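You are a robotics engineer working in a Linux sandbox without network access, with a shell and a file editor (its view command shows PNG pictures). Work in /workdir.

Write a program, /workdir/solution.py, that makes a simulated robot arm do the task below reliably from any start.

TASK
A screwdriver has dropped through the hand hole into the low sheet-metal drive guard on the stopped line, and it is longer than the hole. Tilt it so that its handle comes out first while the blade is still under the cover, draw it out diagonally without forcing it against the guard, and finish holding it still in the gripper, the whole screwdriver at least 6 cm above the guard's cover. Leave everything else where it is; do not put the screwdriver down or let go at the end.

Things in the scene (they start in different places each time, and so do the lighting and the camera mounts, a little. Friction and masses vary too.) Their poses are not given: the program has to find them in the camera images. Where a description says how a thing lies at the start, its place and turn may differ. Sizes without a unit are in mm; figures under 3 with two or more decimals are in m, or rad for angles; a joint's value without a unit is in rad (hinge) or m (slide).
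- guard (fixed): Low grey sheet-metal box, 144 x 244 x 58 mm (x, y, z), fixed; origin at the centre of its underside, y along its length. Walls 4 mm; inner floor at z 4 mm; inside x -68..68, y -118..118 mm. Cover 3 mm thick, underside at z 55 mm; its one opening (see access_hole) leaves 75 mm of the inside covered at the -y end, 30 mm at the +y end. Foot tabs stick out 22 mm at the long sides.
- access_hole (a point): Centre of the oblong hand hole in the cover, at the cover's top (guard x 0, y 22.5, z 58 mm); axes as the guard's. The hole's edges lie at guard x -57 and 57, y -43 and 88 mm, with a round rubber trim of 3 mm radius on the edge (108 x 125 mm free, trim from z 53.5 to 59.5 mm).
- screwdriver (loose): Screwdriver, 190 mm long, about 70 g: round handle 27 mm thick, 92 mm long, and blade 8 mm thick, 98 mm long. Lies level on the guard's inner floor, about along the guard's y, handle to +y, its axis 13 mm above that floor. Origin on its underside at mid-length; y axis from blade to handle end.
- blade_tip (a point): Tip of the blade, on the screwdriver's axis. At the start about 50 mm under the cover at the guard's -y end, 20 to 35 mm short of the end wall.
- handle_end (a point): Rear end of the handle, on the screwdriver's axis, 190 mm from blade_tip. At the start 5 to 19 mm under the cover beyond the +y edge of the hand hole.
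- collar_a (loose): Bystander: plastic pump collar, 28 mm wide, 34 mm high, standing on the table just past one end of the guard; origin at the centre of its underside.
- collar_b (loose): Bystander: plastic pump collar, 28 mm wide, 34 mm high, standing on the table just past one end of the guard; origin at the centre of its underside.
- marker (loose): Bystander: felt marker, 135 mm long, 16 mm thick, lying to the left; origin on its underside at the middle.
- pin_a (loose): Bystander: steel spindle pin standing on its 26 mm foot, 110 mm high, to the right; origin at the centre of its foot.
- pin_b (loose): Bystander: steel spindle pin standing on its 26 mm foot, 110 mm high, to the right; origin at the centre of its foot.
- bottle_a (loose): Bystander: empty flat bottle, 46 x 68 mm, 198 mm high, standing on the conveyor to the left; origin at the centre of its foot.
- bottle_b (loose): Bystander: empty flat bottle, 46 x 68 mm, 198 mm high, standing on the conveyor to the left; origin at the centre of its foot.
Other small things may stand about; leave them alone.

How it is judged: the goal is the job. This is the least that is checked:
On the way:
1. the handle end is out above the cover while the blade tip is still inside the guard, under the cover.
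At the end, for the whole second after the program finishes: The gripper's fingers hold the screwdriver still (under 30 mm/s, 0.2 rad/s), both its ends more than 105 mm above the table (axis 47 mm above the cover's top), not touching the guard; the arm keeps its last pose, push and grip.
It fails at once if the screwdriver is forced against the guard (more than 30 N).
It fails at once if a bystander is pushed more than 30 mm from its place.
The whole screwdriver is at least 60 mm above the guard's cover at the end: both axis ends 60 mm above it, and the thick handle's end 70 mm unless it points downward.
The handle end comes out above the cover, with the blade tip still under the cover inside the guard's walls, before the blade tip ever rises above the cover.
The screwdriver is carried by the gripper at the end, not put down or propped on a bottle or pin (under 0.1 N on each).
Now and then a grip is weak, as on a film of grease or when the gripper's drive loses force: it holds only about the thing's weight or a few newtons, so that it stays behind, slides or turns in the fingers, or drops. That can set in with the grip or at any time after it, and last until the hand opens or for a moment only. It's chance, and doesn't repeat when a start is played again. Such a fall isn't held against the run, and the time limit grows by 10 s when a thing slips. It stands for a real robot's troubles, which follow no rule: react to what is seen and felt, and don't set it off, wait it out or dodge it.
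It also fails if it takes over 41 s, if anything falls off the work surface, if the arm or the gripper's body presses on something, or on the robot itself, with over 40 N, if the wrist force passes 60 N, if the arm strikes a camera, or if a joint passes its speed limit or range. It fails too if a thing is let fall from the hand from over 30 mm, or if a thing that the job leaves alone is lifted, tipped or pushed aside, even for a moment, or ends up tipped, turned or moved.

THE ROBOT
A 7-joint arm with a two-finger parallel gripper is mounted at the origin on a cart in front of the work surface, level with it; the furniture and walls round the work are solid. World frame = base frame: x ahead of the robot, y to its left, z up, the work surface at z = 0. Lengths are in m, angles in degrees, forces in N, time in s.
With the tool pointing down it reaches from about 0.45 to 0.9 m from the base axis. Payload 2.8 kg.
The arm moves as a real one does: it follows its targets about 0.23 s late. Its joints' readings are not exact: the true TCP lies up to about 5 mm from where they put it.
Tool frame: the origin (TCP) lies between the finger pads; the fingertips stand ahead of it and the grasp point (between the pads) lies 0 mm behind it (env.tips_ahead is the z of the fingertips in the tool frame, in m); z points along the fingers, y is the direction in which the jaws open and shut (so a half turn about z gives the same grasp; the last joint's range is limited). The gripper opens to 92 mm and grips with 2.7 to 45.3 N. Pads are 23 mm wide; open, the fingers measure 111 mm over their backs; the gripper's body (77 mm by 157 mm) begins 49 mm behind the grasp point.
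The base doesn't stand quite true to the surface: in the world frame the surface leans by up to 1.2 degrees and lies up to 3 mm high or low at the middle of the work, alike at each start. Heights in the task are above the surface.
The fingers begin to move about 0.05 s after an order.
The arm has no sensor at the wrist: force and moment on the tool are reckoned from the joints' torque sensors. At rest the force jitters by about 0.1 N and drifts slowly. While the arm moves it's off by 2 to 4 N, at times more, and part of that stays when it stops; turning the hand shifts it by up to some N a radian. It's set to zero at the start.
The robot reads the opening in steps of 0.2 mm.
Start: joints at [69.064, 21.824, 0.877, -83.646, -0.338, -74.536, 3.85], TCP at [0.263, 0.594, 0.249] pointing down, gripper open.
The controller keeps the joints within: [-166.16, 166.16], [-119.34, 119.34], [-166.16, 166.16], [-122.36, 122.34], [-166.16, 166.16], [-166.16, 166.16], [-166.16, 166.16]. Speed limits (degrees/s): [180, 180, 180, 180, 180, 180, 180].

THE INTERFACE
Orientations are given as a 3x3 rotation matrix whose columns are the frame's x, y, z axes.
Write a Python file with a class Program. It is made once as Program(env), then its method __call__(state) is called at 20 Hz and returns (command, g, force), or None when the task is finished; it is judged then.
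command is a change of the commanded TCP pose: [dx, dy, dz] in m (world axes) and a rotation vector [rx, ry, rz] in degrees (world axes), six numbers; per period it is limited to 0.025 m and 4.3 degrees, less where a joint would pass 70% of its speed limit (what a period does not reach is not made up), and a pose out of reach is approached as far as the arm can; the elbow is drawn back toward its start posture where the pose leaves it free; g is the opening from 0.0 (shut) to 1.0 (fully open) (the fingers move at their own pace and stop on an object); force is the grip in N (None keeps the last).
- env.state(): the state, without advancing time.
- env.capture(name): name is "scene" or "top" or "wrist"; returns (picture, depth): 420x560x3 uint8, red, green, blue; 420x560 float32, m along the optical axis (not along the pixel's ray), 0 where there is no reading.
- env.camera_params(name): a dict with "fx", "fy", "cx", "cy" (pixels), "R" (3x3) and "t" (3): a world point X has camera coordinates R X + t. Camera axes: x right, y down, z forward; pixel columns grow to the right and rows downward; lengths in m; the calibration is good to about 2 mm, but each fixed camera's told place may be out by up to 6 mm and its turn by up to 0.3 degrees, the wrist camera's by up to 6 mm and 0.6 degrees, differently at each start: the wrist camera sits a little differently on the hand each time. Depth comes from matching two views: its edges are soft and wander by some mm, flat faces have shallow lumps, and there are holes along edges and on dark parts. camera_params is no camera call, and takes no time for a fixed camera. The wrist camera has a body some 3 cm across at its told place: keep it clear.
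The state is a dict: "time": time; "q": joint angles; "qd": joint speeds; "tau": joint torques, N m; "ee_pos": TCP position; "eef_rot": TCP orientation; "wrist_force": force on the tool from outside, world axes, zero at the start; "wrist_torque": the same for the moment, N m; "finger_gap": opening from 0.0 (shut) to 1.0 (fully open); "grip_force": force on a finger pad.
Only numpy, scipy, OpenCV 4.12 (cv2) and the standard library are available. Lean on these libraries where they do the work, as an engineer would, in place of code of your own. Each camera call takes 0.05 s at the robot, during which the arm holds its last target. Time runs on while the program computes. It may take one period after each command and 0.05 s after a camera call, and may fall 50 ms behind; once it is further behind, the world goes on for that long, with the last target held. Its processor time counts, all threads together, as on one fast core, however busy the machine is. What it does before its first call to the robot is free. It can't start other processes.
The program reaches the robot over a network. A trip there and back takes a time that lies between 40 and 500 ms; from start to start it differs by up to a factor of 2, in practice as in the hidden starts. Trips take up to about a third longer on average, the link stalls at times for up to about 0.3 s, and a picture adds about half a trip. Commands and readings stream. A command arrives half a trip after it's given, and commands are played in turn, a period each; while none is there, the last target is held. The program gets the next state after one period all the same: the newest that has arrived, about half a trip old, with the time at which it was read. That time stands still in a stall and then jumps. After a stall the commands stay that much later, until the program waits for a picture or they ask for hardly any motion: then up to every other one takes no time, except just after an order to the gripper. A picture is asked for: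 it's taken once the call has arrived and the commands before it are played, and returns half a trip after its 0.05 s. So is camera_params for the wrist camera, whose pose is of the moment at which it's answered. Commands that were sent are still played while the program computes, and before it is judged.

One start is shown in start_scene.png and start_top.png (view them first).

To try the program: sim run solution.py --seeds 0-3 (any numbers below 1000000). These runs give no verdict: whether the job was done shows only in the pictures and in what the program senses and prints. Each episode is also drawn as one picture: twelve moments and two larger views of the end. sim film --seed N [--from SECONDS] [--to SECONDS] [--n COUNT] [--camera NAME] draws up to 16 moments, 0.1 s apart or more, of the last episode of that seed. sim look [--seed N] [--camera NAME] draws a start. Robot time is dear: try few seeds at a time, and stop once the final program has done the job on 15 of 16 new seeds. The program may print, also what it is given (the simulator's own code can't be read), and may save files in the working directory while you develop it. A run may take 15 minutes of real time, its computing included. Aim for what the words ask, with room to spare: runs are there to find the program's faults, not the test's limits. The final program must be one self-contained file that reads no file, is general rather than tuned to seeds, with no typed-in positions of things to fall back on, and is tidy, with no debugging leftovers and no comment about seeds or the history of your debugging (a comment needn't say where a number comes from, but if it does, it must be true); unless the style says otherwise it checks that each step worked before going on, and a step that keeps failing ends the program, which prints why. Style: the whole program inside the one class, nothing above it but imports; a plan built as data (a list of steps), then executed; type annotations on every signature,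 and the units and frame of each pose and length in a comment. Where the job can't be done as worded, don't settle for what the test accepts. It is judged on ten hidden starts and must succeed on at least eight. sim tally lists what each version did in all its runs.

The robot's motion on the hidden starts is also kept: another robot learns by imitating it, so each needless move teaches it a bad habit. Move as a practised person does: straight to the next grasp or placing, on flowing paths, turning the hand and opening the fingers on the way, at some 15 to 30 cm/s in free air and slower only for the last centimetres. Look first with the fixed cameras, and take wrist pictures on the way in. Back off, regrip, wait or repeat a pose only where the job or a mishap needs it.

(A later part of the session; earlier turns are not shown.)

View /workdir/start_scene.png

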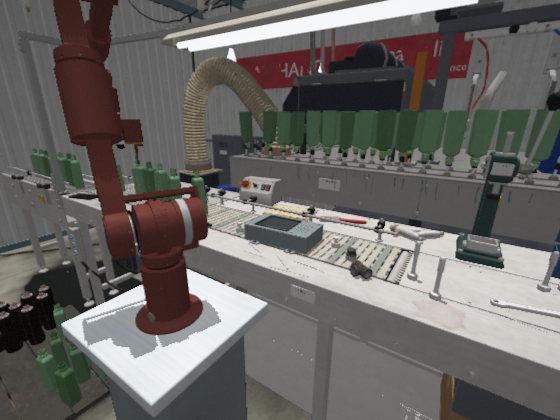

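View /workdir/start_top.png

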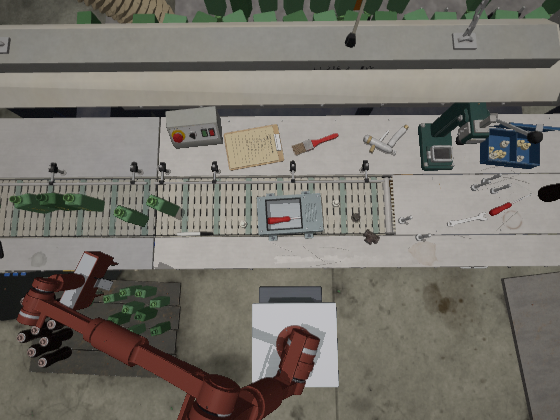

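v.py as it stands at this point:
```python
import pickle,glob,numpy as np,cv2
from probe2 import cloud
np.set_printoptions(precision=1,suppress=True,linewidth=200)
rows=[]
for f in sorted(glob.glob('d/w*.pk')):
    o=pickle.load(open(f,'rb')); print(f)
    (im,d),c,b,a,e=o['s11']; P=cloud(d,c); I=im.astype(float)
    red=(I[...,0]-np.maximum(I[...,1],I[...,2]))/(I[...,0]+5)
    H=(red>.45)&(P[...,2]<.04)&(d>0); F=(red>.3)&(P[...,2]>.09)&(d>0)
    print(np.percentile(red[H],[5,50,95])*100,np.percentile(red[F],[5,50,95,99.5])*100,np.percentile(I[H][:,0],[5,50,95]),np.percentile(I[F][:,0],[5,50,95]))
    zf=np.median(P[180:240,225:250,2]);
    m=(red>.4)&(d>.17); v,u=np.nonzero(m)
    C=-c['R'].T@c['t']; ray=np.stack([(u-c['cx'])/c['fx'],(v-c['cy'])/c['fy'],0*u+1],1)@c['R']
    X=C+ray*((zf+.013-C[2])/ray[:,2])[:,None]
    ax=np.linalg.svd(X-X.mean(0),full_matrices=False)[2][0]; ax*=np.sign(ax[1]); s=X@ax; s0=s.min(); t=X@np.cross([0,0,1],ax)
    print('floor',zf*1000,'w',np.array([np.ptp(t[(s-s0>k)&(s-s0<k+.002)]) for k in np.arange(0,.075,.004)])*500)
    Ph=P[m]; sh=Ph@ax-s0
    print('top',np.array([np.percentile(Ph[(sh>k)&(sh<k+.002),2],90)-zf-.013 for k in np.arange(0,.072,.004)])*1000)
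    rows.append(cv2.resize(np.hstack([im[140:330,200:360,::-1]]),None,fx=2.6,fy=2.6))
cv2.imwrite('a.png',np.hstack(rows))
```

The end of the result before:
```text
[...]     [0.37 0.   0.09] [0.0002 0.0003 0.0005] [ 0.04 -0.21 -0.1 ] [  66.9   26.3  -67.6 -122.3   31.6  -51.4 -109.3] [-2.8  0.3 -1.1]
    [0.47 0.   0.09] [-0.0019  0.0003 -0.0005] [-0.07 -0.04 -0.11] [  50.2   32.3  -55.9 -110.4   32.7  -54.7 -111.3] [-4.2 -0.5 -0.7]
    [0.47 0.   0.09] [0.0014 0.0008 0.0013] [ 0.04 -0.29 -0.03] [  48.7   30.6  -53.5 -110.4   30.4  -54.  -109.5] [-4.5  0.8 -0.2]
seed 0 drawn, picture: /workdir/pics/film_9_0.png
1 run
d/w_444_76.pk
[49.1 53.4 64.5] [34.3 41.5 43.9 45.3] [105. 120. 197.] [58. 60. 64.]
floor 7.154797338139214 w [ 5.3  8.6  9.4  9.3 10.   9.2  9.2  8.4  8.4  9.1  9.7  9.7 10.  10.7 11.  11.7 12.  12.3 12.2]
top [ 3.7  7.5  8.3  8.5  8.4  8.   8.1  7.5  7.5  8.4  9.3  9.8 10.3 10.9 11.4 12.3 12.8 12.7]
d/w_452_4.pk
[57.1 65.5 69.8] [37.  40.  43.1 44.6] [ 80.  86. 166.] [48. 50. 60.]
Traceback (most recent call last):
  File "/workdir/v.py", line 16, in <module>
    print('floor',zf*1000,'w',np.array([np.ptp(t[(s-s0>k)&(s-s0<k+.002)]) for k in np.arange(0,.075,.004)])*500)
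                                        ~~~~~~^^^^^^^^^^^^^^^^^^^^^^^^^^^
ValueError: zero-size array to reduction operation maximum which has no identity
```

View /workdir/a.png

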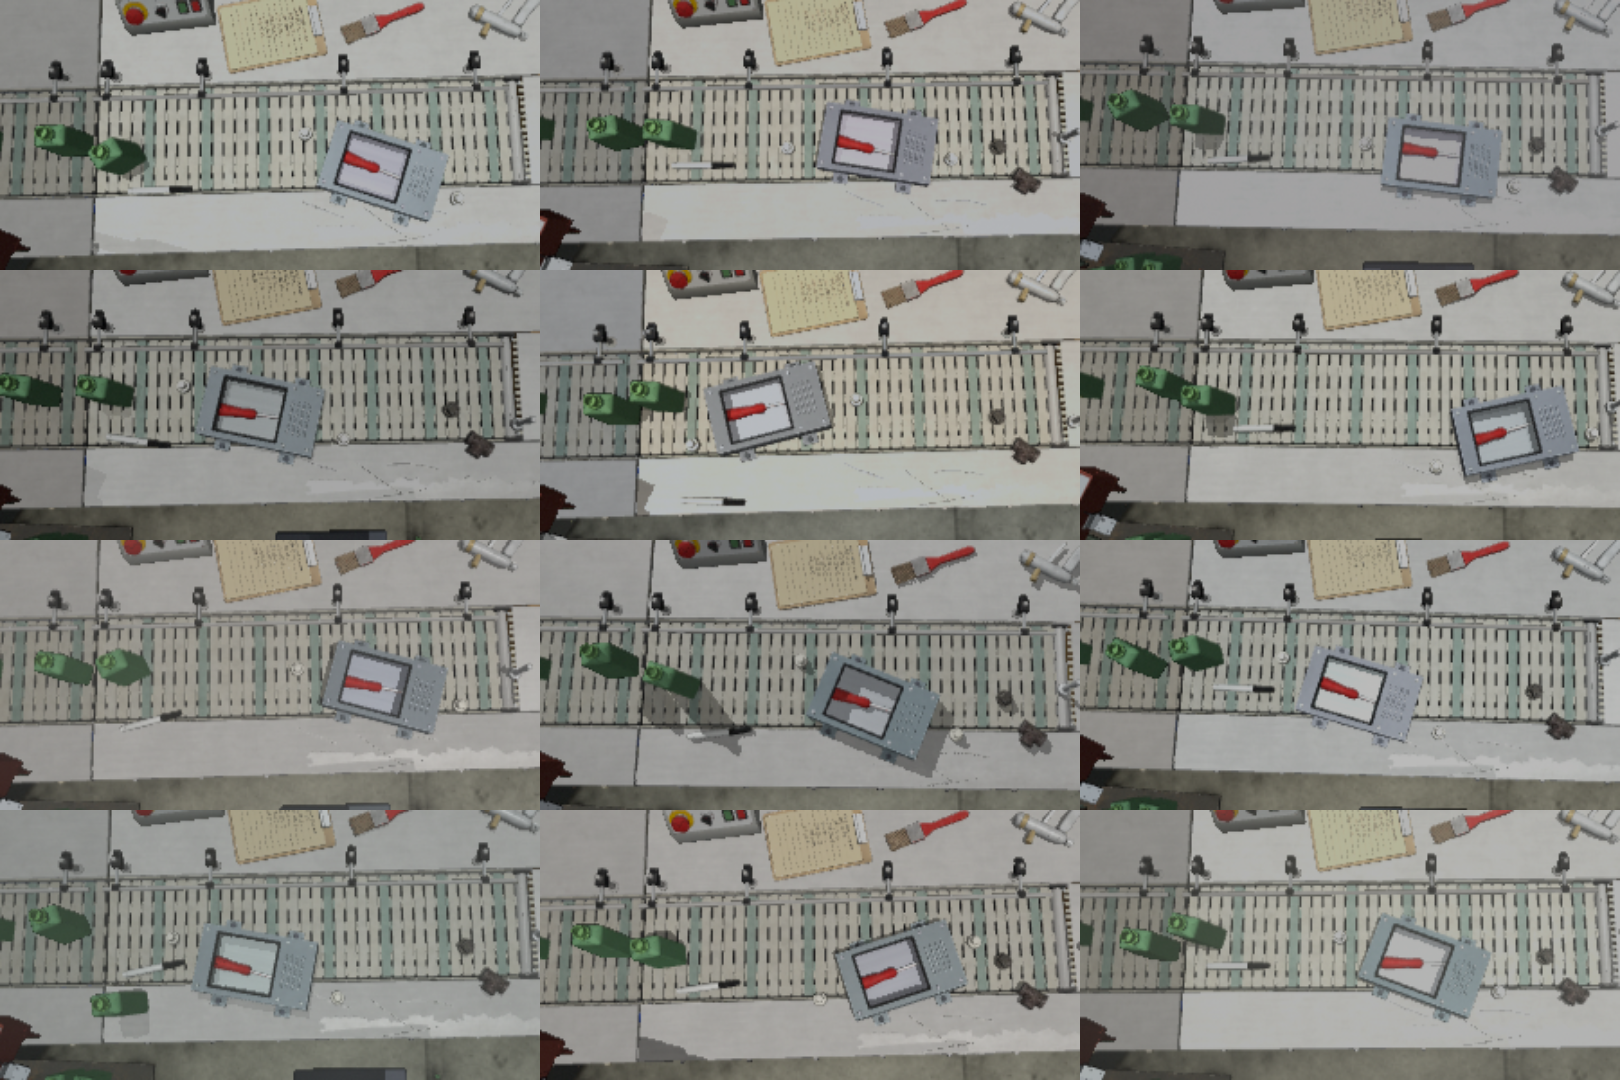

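```bash
cd /workdir; sed -i 's/np.arange(0,.075,.004)/np.arange(0,s.max()-s0-.003,.004)/; s/np.arange(0,.072,.004)/np.arange(0,sh.max()-.004,.004)/; s/m=(red>.4)&(d>.17)/m=(I[...,0]-I[...,1:].max(-1)>.25*I[...,0]+3)\&(d>.185)\&(abs(np.arange(560)-280)<35)/' v.py; python3 v.py
```

View /workdir/a.png

```text
d/w_444_76.pk
[49.1 53.4 64.5] [34.3 41.5 43.9 45.3] [105. 120. 197.] [58. 60. 64.]
floor 7.154797338139214 w [ 4.9  8.6  9.7 10.1 10.  10.   9.6  9.2  8.8  9.1  9.8 10.1 10.4 11.1 11.7 11.7 12.3 12.3]
top [ 2.7  7.1  8.2  7.9  8.3  8.1  8.   7.5  7.5  8.2  8.9 10.  10.  10.7 11.7 12.  12.6 12.8 13.5]
d/w_452_4.pk
[57.1 65.5 69.8] [37.  40.  43.1 44.6] [ 80.  86. 166.] [48. 50. 60.]
floor 6.624620482988137 w [ 4.9  8.6 10.1 10.  10.7  9.9  9.9  9.1  9.1  9.4  9.7 10.  10.3 11.  10.9 11.6 12.2]
top [ 2.   6.6  7.3  7.7  8.1  7.9  7.5  7.2  7.3  8.2  8.4  8.9  9.6 10.1 10.4 11.2 11.4 12. ]
d/w_476_-35.pk
[56.2 63.5 67.6] [36.4 38.5 40.6 41.9] [ 95.  100.  155.2] [58. 61. 63.]
floor 6.179263062430056 w [ 4.9  8.9 10.4 10.3 10.3 10.2  9.5  9.4  9.4  9.3 10.4 10.  10.6 11.3 11.6 12.2 12.2 12.8 12.8]
top [ 4.9  7.9  8.1  8.5  8.8  8.4  8.1  7.6  8.   8.8  9.4  9.7 10.3 11.2 11.1 12.  12.7 12.4 13.1]
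d/w_476_24.pk
[60.1 68.3 72.5] [40.8 43.2 45.2 46.4] [ 76. 146. 174.] [57. 68. 70.]
floor 3.4422125248800146 w [ 5.   8.8  9.9  9.9 10.2 10.1  9.7  8.9  9.   9.3  9.6 10.2 10.9 11.6 11.5 12.2 12.2 12.2]
top [ 2.4  6.9  7.9  8.   8.   7.9  7.4  7.3  7.6  8.1  8.5  9.4  9.9 10.3 10.6 11.2 11.7 11.9]
```

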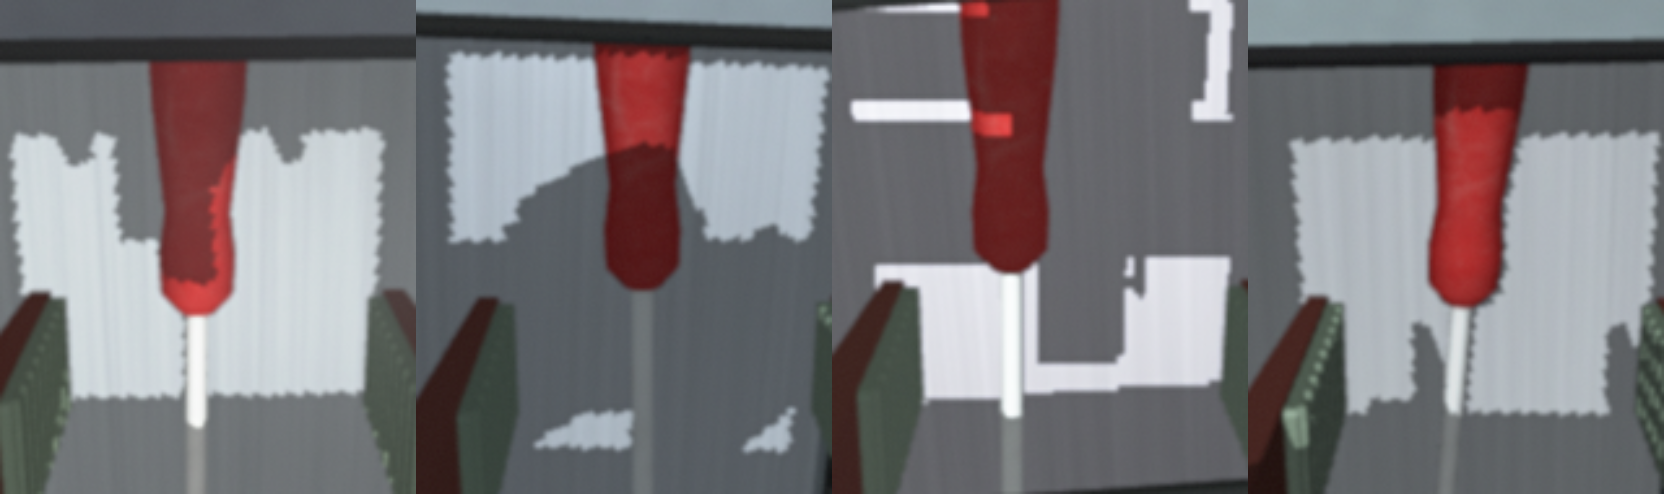

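```bash
cd /workdir; cat > solution.py <<'E'
import itertools
from typing import Any, Callable, Generator, NamedTuple, Optional

import cv2
import numpy as np
from scipy.ndimage import convolve1d, distance_transform_edt
from scipy.optimize import least_squares
from scipy.spatial.transform import Rotation


class Program:
    """Takes the screwdriver out of the drive guard, handle first, and holds it.

    Lengths are in m, angles in rad, forces in N, times in s. A pose is a 4x4 matrix. Frames:
      world   the robot's base.
      guard   centre of the guard's underside; y toward the handle's end, z up.
      tool    the TCP; z along the fingers, y along the jaws' travel.
      driver  the blade's tip; x along the axis toward the handle, y level.
    """

    Command = tuple[np.ndarray, float, float]
    Action = Generator[Command, None, None]

    class Failure(Exception):
        """A step's check did not hold."""

    class Step(NamedTuple):
        name: str
        action: Callable[[], "Program.Action"]
        remedy: tuple["Program.Step", ...] = ()  # done when the step fails
        resume: Optional[str] = None  # step that follows the remedy; None ends the program

    class Waypoint(NamedTuple):
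        pose: np.ndarray  # tool in world, m
        speed: float  # of the TCP on the way there, m/s

    class View(NamedTuple):
        rgb: np.ndarray
        points: np.ndarray  # per pixel, m, tool frame; NaN without depth
        hand: np.ndarray  # tool in world when the picture was taken, m
        gap: float  # between the pads, m

    # Guard, m, guard frame.
    GUARD_HALF = np.array([0.072, 0.122])
    HOLE_CENTRE = np.array([0.0, 0.0225])
    HOLE_HALF = np.array([0.054, 0.0625])  # free opening inside the trim
    WALL = 0.004
    FLOOR_Z = 0.004
    COVER_Z = 0.058
    TRIM_Z = 0.0565
    TRIM_RADIUS = 0.003

    # Screwdriver, m, along the driver frame's x or from its axis.
    LENGTH = 0.190
    BLADE_LENGTH = 0.098
    HANDLE_RADIUS = 0.0135
    AXIS_HEIGHT = 0.013  # above what it lies on

    # Robot.
    PERIOD = 0.05
    START_TARGET = np.array([0.263, 0.594, 0.249])  # commanded TCP at the start, m, world
    FULL_GAP = 0.092
    FINGER_HALF_WIDTH = 0.0115  # m, tool x
    FINGER_THICKNESS = 0.0095  # m, tool y
    BODY_CORNER = np.array([0.0385, 0.0785, -0.049])  # m, tool frame
    PAD_CORNER = np.array([0.0085, 0.0, -0.031])  # pads' front face, middle and root, m, tool frame
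    PICTURE_AGE = 0.07  # of a wrist picture, against the state that comes with it, s

    # Choices.
    TRAVEL_Z = 0.25  # TCP, m, world: the fingertips pass over the bottles
    LOOK_FROM = np.array([0.0, 0.035, 0.14])  # TCP for the wrist picture, m, guard frame
    OPEN_GAP = 0.050
    GRIP_FORCE = 30.0
    GRIP_AT = 0.128  # m, driver x: on the handle, near the centre of mass
    GRIP_ABOVE_AXIS = 0.004  # m: keeps the fingertips off the floor
    TILT_TIP = np.array([-0.109, 0.015])  # blade tip while tilting, m, guard y and z
    HANDLE_OUT_PITCH = np.radians(19)
    DRAW_PITCH = np.radians(33)
    FINAL_CLEARANCE = 0.095  # lower end over the cover, m
    FAST, BRISK, SLOW = 0.28, 0.16, 0.07  # m/s
    TURN_RATE = np.radians(50)  # rad/s
    CONTACT_FORCE = 12.0
    MAX_FAILURES = 4  # of any one step

    def __init__(self, env: Any) -> None:
        self.env = env
        self.state: dict[str, Any] = {}
        self.target = np.eye(4)  # commanded tool in world, m
        self.gap_order = self.FULL_GAP
        self.lens: dict[str, Any] = {}  # the wrist camera's parameters
        self.mount = np.eye(4)  # wrist camera in tool, m
        self.guard = np.eye(4)  # guard in world, m
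        self.driver = np.eye(4)  # driver in guard, m
        self.grasp = np.eye(4)  # tool in driver, m
        self.held_view: Optional[Program.View] = None  # how the handle looked when gripped
        self.held_gap = 0.0
        self.job = self.execute(self.build_plan())

    def __call__(self, state: dict[str, Any]) -> Optional[Command]:
        self.state = state
        return next(self.job, None)

    # ------------------------------------------------------------------ plan

    def build_plan(self) -> list[Step]:
        step = self.Step
        let_go = (step("let go", self.let_go),)
        lay_back = (step("lay back", self.lay_back),) + let_go
        return [
            step("find guard", self.find_guard, (), "find guard"),
            step("come over hole", self.come_over_hole),
            step("survey", self.survey, (), "survey"),
            step("reach handle", self.reach_handle, let_go, "reach handle"),
            step("grip", self.grip, let_go, "reach handle"),
            step("tilt handle out", self.tilt_handle_out, lay_back, "reach handle"),
            step("draw out", self.draw_out, let_go, "reach handle"),
            step("hold", self.hold, let_go, "reach handle"),
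        ]

    def execute(self, plan: list[Step]) -> Action:
        names = [step.name for step in plan]
        failures = dict.fromkeys(names, 0)
        index = 0
        while index < len(plan):
            step = plan[index]
            try:
                yield from step.action()
                index += 1
            except self.Failure as failure:
                failures[step.name] += 1
                print(f"'{step.name}' failed: {failure}")
                if step.resume is None or failures[step.name] >= self.MAX_FAILURES:
                    print(f"Giving up at '{step.name}'.")
                    return
                try:
                    for remedy in step.remedy:
                        yield from remedy.action()
                except self.Failure as second:
                    print(f"Giving up, '{remedy.name}' failed: {second}")
                    return
                index = names.index(step.resume)
        print("Holding the screwdriver above the guard.")

    def require(self, condition: bool, complaint: str) -> None:
        if not condition:
            raise self.Failure(complaint)

    # ----------------------------------------------------------------- steps

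    def find_guard(self) -> Action:
        self.target = self.pose(self.state["eef_rot"], self.START_TARGET)
        self.lens = self.env.camera_params("wrist")
        self.mount = np.linalg.inv(self.hand(self.state)) @ self.camera_pose(self.lens)
        _, depth = self.env.capture("top")
        self.guard = self.match_guard(depth, self.env.camera_params("top"))
        yield self.command(self.target)

    def come_over_hole(self) -> Action:
        look = self.look_pose(self.LOOK_FROM)
        back = self.target[:2, 3] - look[:2, 3]
        corner = look.copy()  # the descent begins only over the guard
        corner[:3, 3] = [*(look[:2, 3] + 0.03 * back / np.linalg.norm(back)), self.TRAVEL_Z]
        self.gap_order = self.OPEN_GAP
        yield from self.move([self.Waypoint(corner, self.FAST), self.Waypoint(look, self.BRISK)], blend=0.5)

    def survey(self) -> Action:
        self.calibrate_mount(view := self.look())
        self.guard = self.fit_guard(view)
        self.driver = self.find_driver(view)
        yield from ()

    def reach_handle(self) -> Action:
        grasp, self.gap_order = self.choose_grasp()
        goal = self.guard @ grasp
        path = []
        offset = np.linalg.inv(goal) @ self.target  # present tool in the goal's tool frame
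        if np.linalg.norm(offset[:2, 3]) > 0.02 or offset[2, 3] < -0.06 or self.angle(offset) > 0.2:
            above = goal @ self.shift([0, 0, -0.055])
            if self.target[2, 3] < above[2, 3] + 0.02:
                path.append(self.Waypoint(self.shift([0, 0, above[2, 3] + 0.02 - self.target[2, 3]]) @ self.target, self.BRISK))
            path += [self.Waypoint(above, self.BRISK), self.Waypoint(goal @ self.shift([0, 0, -0.02]), self.BRISK)]
        yield from self.move(path + [self.Waypoint(goal, self.SLOW)])
        yield from self.arrive(0.003)

    def grip(self) -> Action:
        self.gap_order = 0.0
        yield from self.wait_until(lambda: self.state["grip_force"] > 0.8 * self.GRIP_FORCE, 1.2, "the grip stays weak")
        self.held_view = self.look()
        self.held_gap = self.held_view.gap
        self.require(0.015 < self.held_gap < 0.032, "the fingers are not on the handle")
        self.driver = self.find_driver(self.held_view)
        self.grasp = np.linalg.inv(self.guard @ self.driver) @ self.held_view.hand

    def tilt_handle_out(self) -> Action:
        """Slides the blade on under the cover until the handle's end can rise through the hole."""
        tip, end = self.ends(self.driver)
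        if max(tip[2], end[2]) > self.COVER_Z or self.hole_margin(tip) > 0:
            return
        across = np.clip(end[0], -0.02, 0.02) - np.clip(tip[0], -0.025, 0.025)
        heading = np.arccos(across / self.LENGTH)
        tip = np.array([np.clip(tip[0], -0.025, 0.025), *self.TILT_TIP])
        poses = [self.driver_pose(tip, heading, share * self.HANDLE_OUT_PITCH) for share in (0.15, 0.6, 1.0)]
        yield from self.carry(poses, [0.6 * self.SLOW, self.SLOW, self.SLOW])
        self.require(self.sits_as_in(self.held_view, self.look()), "the screwdriver has slipped in the fingers")

    def draw_out(self) -> Action:
        """Draws the covered end into the opening, then lifts the screwdriver clear."""
        tip, end = self.ends(self.driver)
        heading, pitch = self.direction(self.driver)
        level = np.array([np.cos(heading), np.sin(heading), 0.0])
        poses = []
        if self.is_inside(tip):
            pitch_out = max(pitch, self.DRAW_PITCH)
            run = self.run_to_opening(tip, level, 0.02)
            poses.append(self.driver_pose(tip + 0.5 * run * level + [0, 0, 0.004], heading, (pitch + pitch_out) / 2))
            tip, pitch = tip + run * level + [0, 0, 0.022], pitch_out
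            poses.append(self.driver_pose(tip, heading, pitch))
        elif self.is_inside(end):
            tip = tip - self.run_to_opening(end, -level, 0.02) * level + [0, 0, 0.012]
            poses.append(self.driver_pose(tip, heading, pitch))
        lowest = tip[2] + min(0.0, self.LENGTH * np.sin(pitch) - self.HANDLE_RADIUS)
        poses.append(self.driver_pose(tip + [0, 0, self.COVER_Z + self.FINAL_CLEARANCE - lowest], heading, pitch))
        yield from self.carry(poses, [0.12] * (len(poses) - 1) + [0.2])

    def hold(self) -> Action:
        yield from self.arrive(0.003)
        view = self.look()
        if self.sits_as_in(self.held_view, view):
            return
        self.check_grip()
        print("The screwdriver has turned or slid in the fingers: lifting it further.")
        height = self.guard[2, 3] + self.COVER_Z + self.FINAL_CLEARANCE + self.LENGTH - 0.02
        higher = self.shift([0, 0, height - self.target[2, 3]]) @ self.target
        yield from self.move([self.Waypoint(higher, self.BRISK)], watch=self.check_grip)
        yield from self.arrive(0.003)
        for _ in range(6):
            previous, view = view, self.look()
            self.check_grip()
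            if self.sits_as_in(previous, view):
                return
            for _ in range(6):
                yield self.command(self.target)

    def lay_back(self) -> Action:
        """Undoes the tilt, so that the screwdriver lies on the floor again."""
        if self.gap() < 0.5 * self.held_gap:
            return
        now = np.linalg.inv(self.guard) @ self.target @ np.linalg.inv(self.grasp)  # driver in guard, had it not slipped
        tip = np.array([*now[:2, 3], self.FLOOR_Z + self.AXIS_HEIGHT])
        flat = self.guard @ self.driver_pose(tip, self.direction(now)[0], 0.0) @ self.grasp
        try:
            yield from self.move([self.Waypoint(flat, self.SLOW)])
            yield from self.arrive(0.003)
        except self.Failure as failure:
            print(f"Laid down early: {failure}")

    def let_go(self) -> Action:
        """Opens the hand and finds the screwdriver anew, from higher up if need be."""
        self.gap_order = self.OPEN_GAP
        yield from self.wait_until(lambda: self.gap() > self.OPEN_GAP - 0.002, 1.5, "the hand does not open")
        for height in (None, 0.17, 0.30):
            if height is not None:
                look = self.look_pose(np.array([*self.LOOK_FROM[:2], height]))
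                up = self.shift([0, 0, max(0.0, look[2, 3] - 0.04 - self.target[2, 3])]) @ self.target
                yield from self.move([self.Waypoint(up, self.BRISK), self.Waypoint(look, self.BRISK)])
            yield from self.arrive(0.003)
            try:
                self.driver = self.find_driver(self.look())
                return
            except self.Failure as failure:
                complaint = str(failure)
        raise self.Failure(complaint)

    # ---------------------------------------------------------------- motion

    def command(self, pose: np.ndarray) -> Command:
        """One period's order toward `pose` (tool in world, m)."""
        travel = pose[:3, 3] - self.target[:3, 3]
        turn = Rotation.from_matrix(pose[:3, :3] @ self.target[:3, :3].T).as_rotvec(degrees=True)
        self.target = pose
        return np.r_[travel, turn], self.gap_order / self.FULL_GAP, self.GRIP_FORCE

    def trajectory(self, path: list[Waypoint], blend: float) -> list[np.ndarray]:
        """A pose per period (tool in world, m); corners, start and stop are rounded over `blend` s."""
        start = self.target
        poses = [start] + [point.pose for point in path]
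        knots = np.array([[*p[:3, 3], *Rotation.from_matrix(p[:3, :3] @ start[:3, :3].T).as_rotvec()] for p in poses])
        legs = np.diff(knots, axis=0)
        durations = np.maximum(np.linalg.norm(legs[:, :3], axis=1) / [point.speed for point in path],
                               np.linalg.norm(legs[:, 3:], axis=1) / self.TURN_RATE)
        times = np.r_[0, np.cumsum(durations + 1e-6)]
        window = np.hanning(2 * round(blend / self.PERIOD / 2) + 3)[1:-1]
        margin = len(window) // 2 * self.PERIOD
        ticks = np.arange(self.PERIOD - margin, times[-1] + margin + self.PERIOD, self.PERIOD)
        samples = np.stack([np.interp(ticks, times, column) for column in knots.T], axis=1)
        samples = convolve1d(samples, window / window.sum(), axis=0, mode="nearest")
        return [self.pose(Rotation.from_rotvec(s[3:]).as_matrix() @ start[:3, :3], s[:3]) for s in samples]

    def move(self, path: list[Waypoint], blend: float = 0.3, watch: Optional[Callable[[], None]] = None) -> Action:
        """Follows `path`; on meeting something it takes the push back and fails."""
        rest_force = self.state["wrist_force"]
        for pose in self.trajectory(path, blend):
            push = np.linalg.norm(self.state["wrist_force"] - rest_force)
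            if push > self.CONTACT_FORCE:
                for relief in self.trajectory([self.Waypoint(self.hand(self.state), self.FAST)], 0.0):
                    yield self.command(relief)
                raise self.Failure(f"met {push:.0f} N on the way")
            if watch:
                watch()
            yield self.command(pose)

    def carry(self, poses: list[np.ndarray], speeds: list[float]) -> Action:
        """Moves the held screwdriver through `poses` (driver in guard, m) at `speeds` (m/s)."""
        path = [self.Waypoint(self.guard @ pose @ self.grasp, speed) for pose, speed in zip(poses, speeds)]
        yield from self.move(path, watch=self.check_grip)
        self.driver = poses[-1]

    def check_grip(self) -> None:
        self.require(self.gap() > 0.5 * self.held_gap, "the screwdriver has left the fingers")

    def wait_until(self, done: Callable[[], bool], patience: float, complaint: str) -> Action:
        for _ in range(round(patience / self.PERIOD)):
            if done():
                return
            yield self.command(self.target)
        raise self.Failure(complaint)

    def arrive(self, tolerance: float) -> Action:
        """Lets the TCP catch up with its target to within `tolerance` m."""
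        yield from self.wait_until(lambda: np.linalg.norm(self.state["ee_pos"] - self.target[:3, 3]) < tolerance,
                                   1.5, "the arm does not reach its target")

    # -------------------------------------------------------------- planning

    def hand_rotation(self, heading: float, pitch: float) -> np.ndarray:
        """Tool axes (guard frame) square to an axis so directed, of the two the nearer to the present."""
        rotation = self.driver_pose(np.zeros(3), heading, pitch)[:3, :3] @ np.diag([1, -1, -1])
        if (self.guard[:3, :3] @ rotation[:, 1]) @ self.target[:3, 1] < 0:
            rotation = rotation @ np.diag([-1, -1, 1])
        return rotation

    def look_pose(self, position: np.ndarray) -> np.ndarray:
        """Tool in world (m), pointing down along the guard with its TCP at `position` (m, guard frame)."""
        return self.guard @ self.pose(self.hand_rotation(np.pi / 2, 0.0), position)

    def choose_grasp(self) -> tuple[np.ndarray, float]:
        """The first grasp on the handle that leaves the hand room: tool in guard (m) and opening (m)."""
        heading, pitch = self.direction(self.driver)
        leans = np.clip(pitch, -0.3, self.DRAW_PITCH) * np.array([1.0, 0.0])
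        options = []
        for gap, further, lean in itertools.product((self.OPEN_GAP, 0.040, 0.033), (0, 0.012, -0.012, 0.025, 0.04), leans):
            on_axis = self.transform(self.driver, np.array([self.GRIP_AT + further, 0, 0]))
            grasp = self.pose(self.hand_rotation(heading, lean), on_axis) @ self.shift([0, 0, -self.GRIP_ABOVE_AXIS])
            room = self.room(self.transform(grasp, self.hand_outline(gap))).min()
            if room > 0.004:
                return grasp, gap
            options.append((room, grasp, gap))
        room, grasp, gap = max(options, key=lambda option: option[0])
        self.require(room > -0.002, "there is no room for the fingers beside the handle")
        return grasp, gap

    def hand_outline(self, gap: float) -> np.ndarray:
        """Points on the fingers' edges and under the gripper's body (m, tool frame) at an opening of `gap` m."""
        back = gap / 2 + self.FINGER_THICKNESS
        x, y, z = self.BODY_CORNER
        fingers = itertools.product((-self.FINGER_HALF_WIDTH, self.FINGER_HALF_WIDTH), (-back, -gap / 2, gap / 2, back),
                                    np.linspace(z, self.env.tips_ahead, 16))
        body = itertools.product(np.linspace(-x, x, 5), np.linspace(-y, y, 15), [z])
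        return np.array([*fingers, *body])

    def room(self, points: np.ndarray) -> np.ndarray:
        """How far `points` (m, guard frame) are from the guard and the table, m; negative inside them."""
        xy, z = points[:, :2], points[:, 2]
        outside = self.box_distance(xy, self.GUARD_HALF)
        top = z - self.TRIM_Z - self.TRIM_RADIUS
        cover = np.max([outside, self.hole_margin(points), top, self.TRIM_Z - self.TRIM_RADIUS - z], axis=0)
        walls = np.max([outside, -outside - self.WALL, top], axis=0)
        return np.min([cover, walls, np.maximum(outside, z - self.FLOOR_Z), z], axis=0)

    def hole_margin(self, points: np.ndarray) -> np.ndarray:
        """How far within the opening `points` (m, guard frame) lie, seen from above, m."""
        return -self.box_distance(points[..., :2] - self.HOLE_CENTRE, self.HOLE_HALF)

    def is_inside(self, point: np.ndarray) -> bool:
        """Whether `point` (m, guard frame) is within the guard's walls and below its cover."""
        return bool(self.box_distance(point[:2], self.GUARD_HALF) < 0 and point[2] < self.TRIM_Z)

    def run_to_opening(self, point: np.ndarray, direction: np.ndarray, margin: float) -> float:
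        """How far (m) `point` (m, guard frame) must go along `direction` to be `margin` m within the opening."""
        runs = np.arange(0, 0.12, 0.002)
        return runs[np.argmax(np.minimum(self.hole_margin(point + runs[:, None] * direction), margin))]

    # ------------------------------------------------------------ perception

    def match_guard(self, depth: np.ndarray, lens: dict[str, Any]) -> np.ndarray:
        """Guard in world (m), roughly: the cover's outline matched to what a fixed camera sees at its height."""
        cell, reach = 0.004, 38  # m, cells
        camera = self.camera_pose(lens)
        height = np.nan_to_num(self.transform(camera, self.unproject(depth, lens))[..., 2], nan=0.02)
        x, y = np.meshgrid(np.arange(0.2, 1.0, cell), np.arange(-0.6, 0.6, cell), indexing="ij")
        grid = np.stack([x, y, np.full_like(x, self.COVER_Z)], axis=-1)  # m, world
        pixels = self.project(self.transform(np.linalg.inv(camera), grid), lens).astype(np.float32)
        height = cv2.remap(height.astype(np.float32), pixels, None, cv2.INTER_LINEAR)
        likeness = np.clip(1 - np.abs(height - self.COVER_Z) / 0.045, 0, 1)
        patch = np.stack(np.mgrid[-reach:reach + 1, -reach:reach + 1], axis=-1) * cell
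        matches = []
        for yaw in np.radians(np.arange(0, 360, 5)):
            turn = Rotation.from_euler("z", yaw).as_matrix()
            template = (self.cover_distance(patch @ turn[:2, :2]) < 0).astype(np.float32)
            _, score, _, (column, row) = cv2.minMaxLoc(cv2.matchTemplate(likeness, template, cv2.TM_CCOEFF_NORMED))
            matches.append((score, self.pose(turn, [*grid[row + reach, column + reach, :2], 0.0])))
        score, guard = max(matches, key=lambda match: match[0])
        self.require(score > 0.6, "the top camera shows no guard")
        return guard

    def look(self) -> View:
        """A wrist picture with the hand's pose at its moment; taken again if a stalled link blurs that moment."""
        for _ in range(3):
            before = self.env.state()
            rgb, depth = self.env.capture("wrist")
            after = self.state = self.env.state()
            span = after["time"] - before["time"]
            if 0.1 < span < 0.23 or np.linalg.norm(after["ee_pos"] - before["ee_pos"]) < 0.003:
                break
        share = self.PICTURE_AGE / max(span, self.PICTURE_AGE)
        turn = Rotation.from_matrix(before["eef_rot"] @ after["eef_rot"].T).as_rotvec()
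        hand = self.pose(Rotation.from_rotvec(share * turn).as_matrix() @ after["eef_rot"],
                         after["ee_pos"] + share * (before["ee_pos"] - after["ee_pos"]))
        return self.View(rgb, self.transform(self.mount, self.unproject(depth, self.lens)), hand, self.gap())

    def calibrate_mount(self, view: View) -> None:
        """Shifts the wrist camera's mount, and `view`, so that the pads are seen where they are."""
        x, y, z = np.moveaxis(view.points, -1, 0)
        fingers = (np.abs(x) < 0.025) & (np.abs(np.abs(y) - view.gap / 2) < 0.018) & (z > -0.045) & (z < 0)
        points, colours = view.points[fingers], view.rgb[fingers]
        is_pad = colours[:, 1] > colours[:, 0]
        pads, flanks = points[is_pad], points[~is_pad]
        sides = [pads[pads[:, 1] < 0], pads[pads[:, 1] > 0]]
        if min(len(flanks), *map(len, sides)) < 200:
            print("The pads are not seen: keeping the camera's told place.")
            return
        seen = [np.percentile(flanks[:, 0], 75), np.mean([np.median(side[:, 1]) for side in sides]),
                np.percentile(pads[:, 2], 4)]
        error = np.clip(seen - self.PAD_CORNER, -0.007, 0.007)
        self.mount[:3, 3] -= error
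        view.points[...] -= error

    def fit_guard(self, view: View) -> np.ndarray:
        """Guard in world (m): the cover's plane, then its edges, fitted to a wrist picture."""
        guard = self.guard
        cloud = view.points[::3, ::3].reshape(-1, 3)
        for tolerance in (0.018, 0.005, 0.002):
            local = self.transform(np.linalg.inv(guard) @ view.hand, cloud)
            on = local[(self.cover_distance(local[:, :2]) < -0.004) & (np.abs(local[:, 2] - self.COVER_Z) < tolerance)]
            self.require(len(on) > 300, "the wrist camera does not see the cover")
            slope_x, slope_y, height = np.linalg.lstsq(np.c_[on[:, :2], np.ones(len(on))], on[:, 2], rcond=None)[0]
            tilt = Rotation.from_rotvec([slope_y, -slope_x, 0]).as_matrix()
            guard = guard @ self.pose(tilt, np.array([0, 0, height]) - tilt[:, 2] * self.COVER_Z)

        to_guard = np.linalg.inv(guard) @ view.hand
        z = view.points @ to_guard[2, :3] + to_guard[2, 3]
        z = z[tuple(distance_transform_edt(np.isnan(z), return_distances=False, return_indices=True))]
        low = z < (self.COVER_Z + self.FLOOR_Z) / 2 + 0.004
        edges = (self.grow(low, 1) & self.grow(~low, 1)) & ~self.grow(z > self.COVER_Z + 0.012, 8)
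        eye, rays = self.rays(to_guard, np.argwhere(edges)[::3, ::-1])
        xy = (eye + rays * (self.TRIM_Z - eye[2]) / rays[:, 2:])[:, :2]  # m, guard frame
        xy = xy[np.abs(self.cover_distance(xy)) < 0.02]
        self.require(len(xy) > 150, "the wrist camera does not see the cover's edges")

        def misfit(guess: np.ndarray) -> np.ndarray:
            turn = Rotation.from_euler("z", guess[2]).as_matrix()[:2, :2]
            return self.cover_distance((xy - guess[:2]) @ turn)

        rough = least_squares(misfit, np.zeros(3), loss="soft_l1", f_scale=0.003, x_scale=[1, 1, 10], ftol=1e-3)
        fit = least_squares(misfit, rough.x, loss="cauchy", f_scale=0.001, x_scale=[1, 1, 10], ftol=1e-4)
        self.require(np.median(np.abs(fit.fun)) < 0.002, "the cover's edges do not fit the guard")
        return guard @ self.pose(Rotation.from_euler("z", fit.x[2]).as_matrix(), [*fit.x[:2], 0.0])

    def own_pixels(self, view: View) -> np.ndarray:
        """Mask of the gripper in a wrist picture."""
        mask = self.grow((view.points[..., 2] < self.BODY_CORNER[2]) & (view.points[..., 0] < 0.028), 3).astype(np.uint8)
        width = self.FINGER_HALF_WIDTH + 0.001
        for side in (-1, 1):
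            corners = itertools.product((-width, width), side * (view.gap / 2 + np.array([0.0, 0.013])),
                                        (-0.06, self.env.tips_ahead + 0.003))
            pixels = self.project(self.transform(np.linalg.inv(self.mount), np.array([*corners])), self.lens)
            cv2.fillConvexPoly(mask, cv2.convexHull(pixels.round().astype(np.int32)), 1)
        return mask > 0

    def red_pixels(self, view: View) -> np.ndarray:
        """Mask of what has the handle's colour, without the gripper."""
        red, other = view.rgb[..., 0].astype(np.float32), np.maximum(view.rgb[..., 1], view.rgb[..., 2])
        mask = (red - other > 0.33 * red + 4) & ~self.own_pixels(view)
        return cv2.morphologyEx(mask.astype(np.uint8), cv2.MORPH_OPEN, np.ones((5, 5), np.uint8)) > 0

    def find_driver(self, view: View) -> np.ndarray:
        """Driver in guard (m), from the red handle nearest the guard in a wrist picture."""
        to_guard = np.linalg.inv(self.guard) @ view.hand
        count, labels, stats, _ = cv2.connectedComponentsWithStats(self.red_pixels(view).astype(np.uint8))
        blobs = [labels == k for k in range(1, count) if stats[k, cv2.CC_STAT_AREA] > 400]
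        blobs = [blob for blob in blobs if np.isfinite(view.points[blob]).mean() > 0.5]
        offsets = [np.linalg.norm(self.transform(to_guard, np.nanmedian(view.points[blob], axis=0))) for blob in blobs]
        self.require(min(offsets, default=np.inf) < 0.26, "the handle is not in view")
        blob = blobs[np.argmin(offsets)]

        # Slices across the handle's picture give its width and a point on its ridge.
        pixels = np.argwhere(blob)[:, ::-1]
        along, across = np.linalg.svd(pixels - pixels.mean(axis=0), full_matrices=False)[2]
        station, side = pixels @ along, pixels @ across
        points = self.transform(to_guard, view.points[blob])
        eye, _ = self.rays(to_guard, pixels[:1])
        ridge, radii = [], []
        for start in np.linspace(*np.percentile(station, [7, 90]), 20):
            cut = (station >= start) & (station < start + 3)
            low, high = side[cut].min(), side[cut].max()
            middle = cut & (np.abs(side - (low + high) / 2) < 0.15 * (high - low)) & np.isfinite(points[:, 0])
            if middle.any():
                ridge.append(points[middle].mean(axis=0))
                radii.append((high - low + 1) / 2 / self.lens["fx"] * (ridge[-1] - eye) @ (to_guard @ self.mount)[:3, 2])
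        self.require(len(ridge) > 12, "the handle gives too little depth")
        ridge, radii = np.array(ridge), np.array(radii)
        if np.median(radii[:7]) > np.median(radii[-7:]):  # the handle thickens toward its rear end
            ridge, radii, station = ridge[::-1], radii[::-1], -station
        chord = self.unit(ridge[-1] - ridge[0])
        sight = ridge - eye
        centres = ridge + radii[:, None] * self.unit(sight - np.outer(sight @ chord, chord))
        axis, centre = np.split(cv2.fitLine(centres * 1000, cv2.DIST_HUBER, 0, 0.01, 0.001).ravel().astype(float), 2)
        axis, centre = axis * np.sign(axis @ chord), centre / 1000
        self.require(np.linalg.norm(ridge[-1] - ridge[0]) > 0.04, "too little of the handle is in view")

        # Where the line of sight to the handle's front end passes the axis, the blade begins.
        front = pixels[station < station.min() + 1.5].mean(axis=0)
        hidden = self.grow(np.pad(self.own_pixels(view)[1:-1, 1:-1], 1, constant_values=True), 3)
        self.require(not hidden[round(front[1]), round(front[0])], "the handle's front end is hidden")
        ray = self.rays(to_guard, front[None])[1][0]
        lying_z = self.FLOOR_Z + self.AXIS_HEIGHT
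        if abs(centre[2] - lying_z) < 0.005 and abs(axis[2]) < 0.08:  # it lies level on the floor
            centre, axis = np.array([*centre[:2], lying_z]), self.unit(axis * [1, 1, 0])
        reach = np.linalg.lstsq(np.c_[axis, -ray], eye - centre, rcond=None)[0][0]
        return self.driver_pose(centre + (reach - self.BLADE_LENGTH) * axis, np.arctan2(axis[1], axis[0]), np.arcsin(axis[2]))

    def sits_as_in(self, earlier: View, view: View) -> bool:
        """Whether the handle is where it was in the fingers in the `earlier` wrist picture."""
        was, now = (self.red_pixels(v) & ~(np.linalg.norm(v.points, axis=-1) > 0.11) for v in (earlier, view))
        both = was & now & np.isfinite(earlier.points[..., 0] + view.points[..., 0])
        if both.sum() < 0.7 * max(was.sum(), 500):
            return False
        shift = np.percentile(np.linalg.norm(view.points[both] - earlier.points[both], axis=1), 75)
        slide = abs(np.percentile(np.nonzero(was)[0], 99.5) - np.percentile(np.nonzero(now)[0], 99.5))
        return bool(shift < 0.003 and slide < 9)

    # -------------------------------------------------------------- geometry

    def gap(self) -> float:
        """Present opening, m."""
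        return self.state["finger_gap"] * self.FULL_GAP

    def hand(self, state: dict[str, Any]) -> np.ndarray:
        """Measured tool in world, m."""
        return self.pose(state["eef_rot"], state["ee_pos"])

    def camera_pose(self, lens: dict[str, Any]) -> np.ndarray:
        """Camera in world, m."""
        return np.linalg.inv(self.pose(lens["R"], lens["t"]))

    def driver_pose(self, tip: np.ndarray, heading: float, pitch: float) -> np.ndarray:
        """Driver in guard, with its `tip` there (m) and its handle raised by `pitch`."""
        return self.pose(Rotation.from_euler("ZY", [heading, -pitch]).as_matrix(), tip)

    def ends(self, driver: np.ndarray) -> tuple[np.ndarray, np.ndarray]:
        """Blade tip and handle end, m, in the frame that `driver` is given in."""
        return driver[:3, 3], driver[:3, 3] + self.LENGTH * driver[:3, 0]

    def cover_distance(self, xy: np.ndarray) -> np.ndarray:
        """Distance (m) of `xy` (m, guard frame) from the cover's edges; negative on the cover."""
        return np.maximum(self.box_distance(xy, self.GUARD_HALF), self.hole_margin(xy))

    def rays(self, tool: np.ndarray, pixels: np.ndarray) -> tuple[np.ndarray, np.ndarray]:
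        """The wrist camera's place (m) and its rays through `pixels`, in the frame that `tool` is given in."""
        camera, lens = tool @ self.mount, self.lens
        plane = (pixels - [lens["cx"], lens["cy"]]) / [lens["fx"], lens["fy"]]
        return camera[:3, 3], np.c_[plane, np.ones(len(plane))] @ camera[:3, :3].T

    def shift(self, offset: Any) -> np.ndarray:
        """Pure translation by `offset` m."""
        return self.pose(np.eye(3), offset)

    @staticmethod
    def direction(driver: np.ndarray) -> tuple[float, float]:
        """Heading and pitch of the screwdriver's axis."""
        return np.arctan2(driver[1, 0], driver[0, 0]), np.arcsin(driver[2, 0])

    @staticmethod
    def pose(rotation: np.ndarray, position: Any) -> np.ndarray:
        matrix = np.eye(4)
        matrix[:3, :3], matrix[:3, 3] = rotation, position
        return matrix

    @staticmethod
    def transform(pose: np.ndarray, points: np.ndarray) -> np.ndarray:
        return points @ pose[:3, :3].T + pose[:3, 3]

    @staticmethod
    def angle(pose: np.ndarray) -> float:
        return Rotation.from_matrix(pose[:3, :3]).magnitude()

    @staticmethod
    def unit(vectors: np.ndarray) -> np.ndarray:
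        return vectors / np.linalg.norm(vectors, axis=-1, keepdims=True)

    @staticmethod
    def box_distance(xy: np.ndarray, half: np.ndarray) -> np.ndarray:
        """How far `xy` is beyond the nearest side of a centred rectangle, m; negative within it."""
        return np.maximum(np.abs(xy[..., 0]) - half[0], np.abs(xy[..., 1]) - half[1])

    @staticmethod
    def grow(mask: np.ndarray, pixels: int) -> np.ndarray:
        return cv2.dilate(mask.astype(np.uint8), np.ones((2 * pixels + 1,) * 2, np.uint8)) > 0

    @staticmethod
    def unproject(depth: np.ndarray, lens: dict[str, Any]) -> np.ndarray:
        """A point per pixel, m, camera frame; NaN without depth."""
        rows, columns = np.ogrid[:depth.shape[0], :depth.shape[1]]
        z = np.where(depth > 0, depth, np.nan)
        return np.stack([(columns - lens["cx"]) / lens["fx"] * z, (rows - lens["cy"]) / lens["fy"] * z, z], axis=-1)

    @staticmethod
    def project(points: np.ndarray, lens: dict[str, Any]) -> np.ndarray:
        """Pixel column and row of `points` (m, camera frame)."""
        return points[..., :2] / points[..., 2:] * [lens["fx"], lens["fy"]] + [lens["cx"], lens["cy"]]
E
cat > off.py <<'E'
import pickle,glob,numpy as np,time
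from solution import Program
np.set_printoptions(precision=1,suppress=True,linewidth=200)
class Env:
    tips_ahead=.011
    def state(s): return s.q.pop(0)
    def capture(s,n): return s.im
for f in sorted(glob.glob('d/w*.pk')):
    o=pickle.load(open(f,'rb')); print(f)
    for k in ('m16','s16','m11','s11'):
        e=Env(); p=Program(e); p.lens=o['start'][1]; p.mount=np.linalg.inv(p.hand(o['start'][4]))@p.camera_pose(p.lens); m0=p.mount.copy()
        t0=time.process_time(); g0=p.guard=p.match_guard(o['top'][0][1],o['top'][1]); t1=time.process_time()
        e.im,c,b,a,_=o[k]; e.q=[a,b]; v=p.look(); p.calibrate_mount(v); p.guard=g=p.fit_guard(v); t2=time.process_time(); d=p.find_driver(v); t3=time.process_time()
        print(k,'err',(m0-p.mount)[:3,3]*1000,'guard',g[:3,3]*1000,'%.1f'%np.degrees(np.arctan2(g[1,0],g[0,0])),np.degrees(g[:2,2]),'coarse',(g0-g)[:2,3]*1000,'tip',d[:3,3]*1000,np.degrees(p.direction(d)),np.diff([t0,t1,t2,t3])*1000)
E
OMP_NUM_THREADS=1 python3 off.py
```

```text
d/w_444_76.pk
m16 err [ 0.5 -3.4  0.1] guard [446.9  68.9   3. ] 20.3 [ 1.1 -0.5] coarse [-2.9  7.1] tip [ -6.2 -90.4  17. ] [89.  0.] [83.6 26.6  7.9]
s16 err [ 0.6 -3.4  0.1] guard [447.5  69.3   2.2] 20.6 [ 1.1 -0.6] coarse [-3.5  6.7] tip [ -7.1 -90.4  17. ] [88.8  0. ] [66.8 22.7  7.7]
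m11 err [ 0.6 -3.4  0.1] guard [447.4  69.    2.2] 20.5 [ 1.  -0.4] coarse [-3.4  7. ] tip [ -6.5 -90.9  17. ] [88.9  0. ] [63.9 22.6  8.3]
s11 err [ 0.5 -3.4  0.2] guard [447.5  69.    2.4] 20.4 [ 1.1 -0.5] coarse [-3.5  7. ] tip [ -6.6 -90.8  17. ] [88.9  0. ] [64.8 23.5  6.7]
d/w_452_4.pk
m16 err [-0.4  2.5 -0.5] guard [443.4   5.3   0.9] -22.4 [ 1.8 -0.9] coarse [ 8.6 -1.3] tip [ 11.8 -85.2  17. ] [92.7  0. ] [71.5 24.3  6.8]
s16 err [-0.5  2.5 -0.4] guard [443.5   5.4   1.4] -22.5 [ 1.8 -0.9] coarse [ 8.5 -1.4] tip [ 11.8 -85.6  17. ] [92.7  0. ] [70.4 22.6  6.6]
m11 err [-0.4  2.6 -0.4] guard [444.    5.2   0.8] -22.4 [ 1.8 -0.8] coarse [ 8.  -1.2] tip [ 11.1 -86.1  17. ] [92.3  0. ] [67.4 23.3  6.7]
s11 err [-0.5  2.6 -0.5] guard [444.1   5.1   1.4] -22.3 [ 1.8 -0.9] coarse [ 7.9 -1.1] tip [ 11.8 -85.9  17. ] [92.6  0. ] [67.6 22.3  7.2]
d/w_476_-35.pk
m16 err [ 3.   0.8 -1.2] guard [473.2 -31.7  -0.3] 3.6 [ 1.5 -0.7] coarse [ 2.8 -4.3] tip [-17.2 -90.   17. ] [85.7  0. ] [64.  24.6  6.3]
s16 err [ 3.1  0.9 -1.2] guard [473.2 -31.7   0. ] 3.6 [ 1.4 -0.7] coarse [ 2.8 -4.3] tip [-17.1 -89.8  17. ] [85.8  0. ] [69.2 21.6  6.3]
m11 err [ 3.   0.8 -1.2] guard [473.6 -31.7  -0.3] 3.6 [ 1.5 -0.6] coarse [ 2.4 -4.3] tip [-16.7 -90.1  17. ] [85.9  0. ] [60.6 20.4  6.1]
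s11 err [ 3.1  0.8 -1.2] guard [473.7 -31.9   0.3] 3.5 [ 1.4 -0.6] coarse [ 2.3 -4.1] tip [-16.9 -90.1  17. ] [85.8  0. ] [63.9 24.5  6.9]
d/w_476_24.pk
m16 err [-1.7  1.4  2.1] guard [469.7  21.1   1.2] -19.3 [ 1.  -0.7] coarse [6.3 2.9] tip [ -6.2 -87.1  17. ] [84.8  0. ] [78.4 24.7  6.7]
s16 err [-1.7  1.3  1.9] guard [469.7  21.    0.7] -19.3 [ 1.  -0.7] coarse [6.3 3. ] tip [ -5.9 -87.1  17. ] [85.  0.] [70.9 23.   6.5]
m11 err [-1.7  1.4  2. ] guard [469.6  20.9   0.8] -19.3 [ 1.  -0.6] coarse [6.4 3.1] tip [ -6.5 -87.5  17. ] [84.8  0. ] [67.5 25.2  7. ]
s11 err [-1.7  1.4  2. ] guard [469.6  20.7   0.9] -19.4 [ 1.  -0.7] coarse [6.4 3.3] tip [ -6.5 -87.7  17. ] [84.8  0. ] [68.4 25.   9.4]
```

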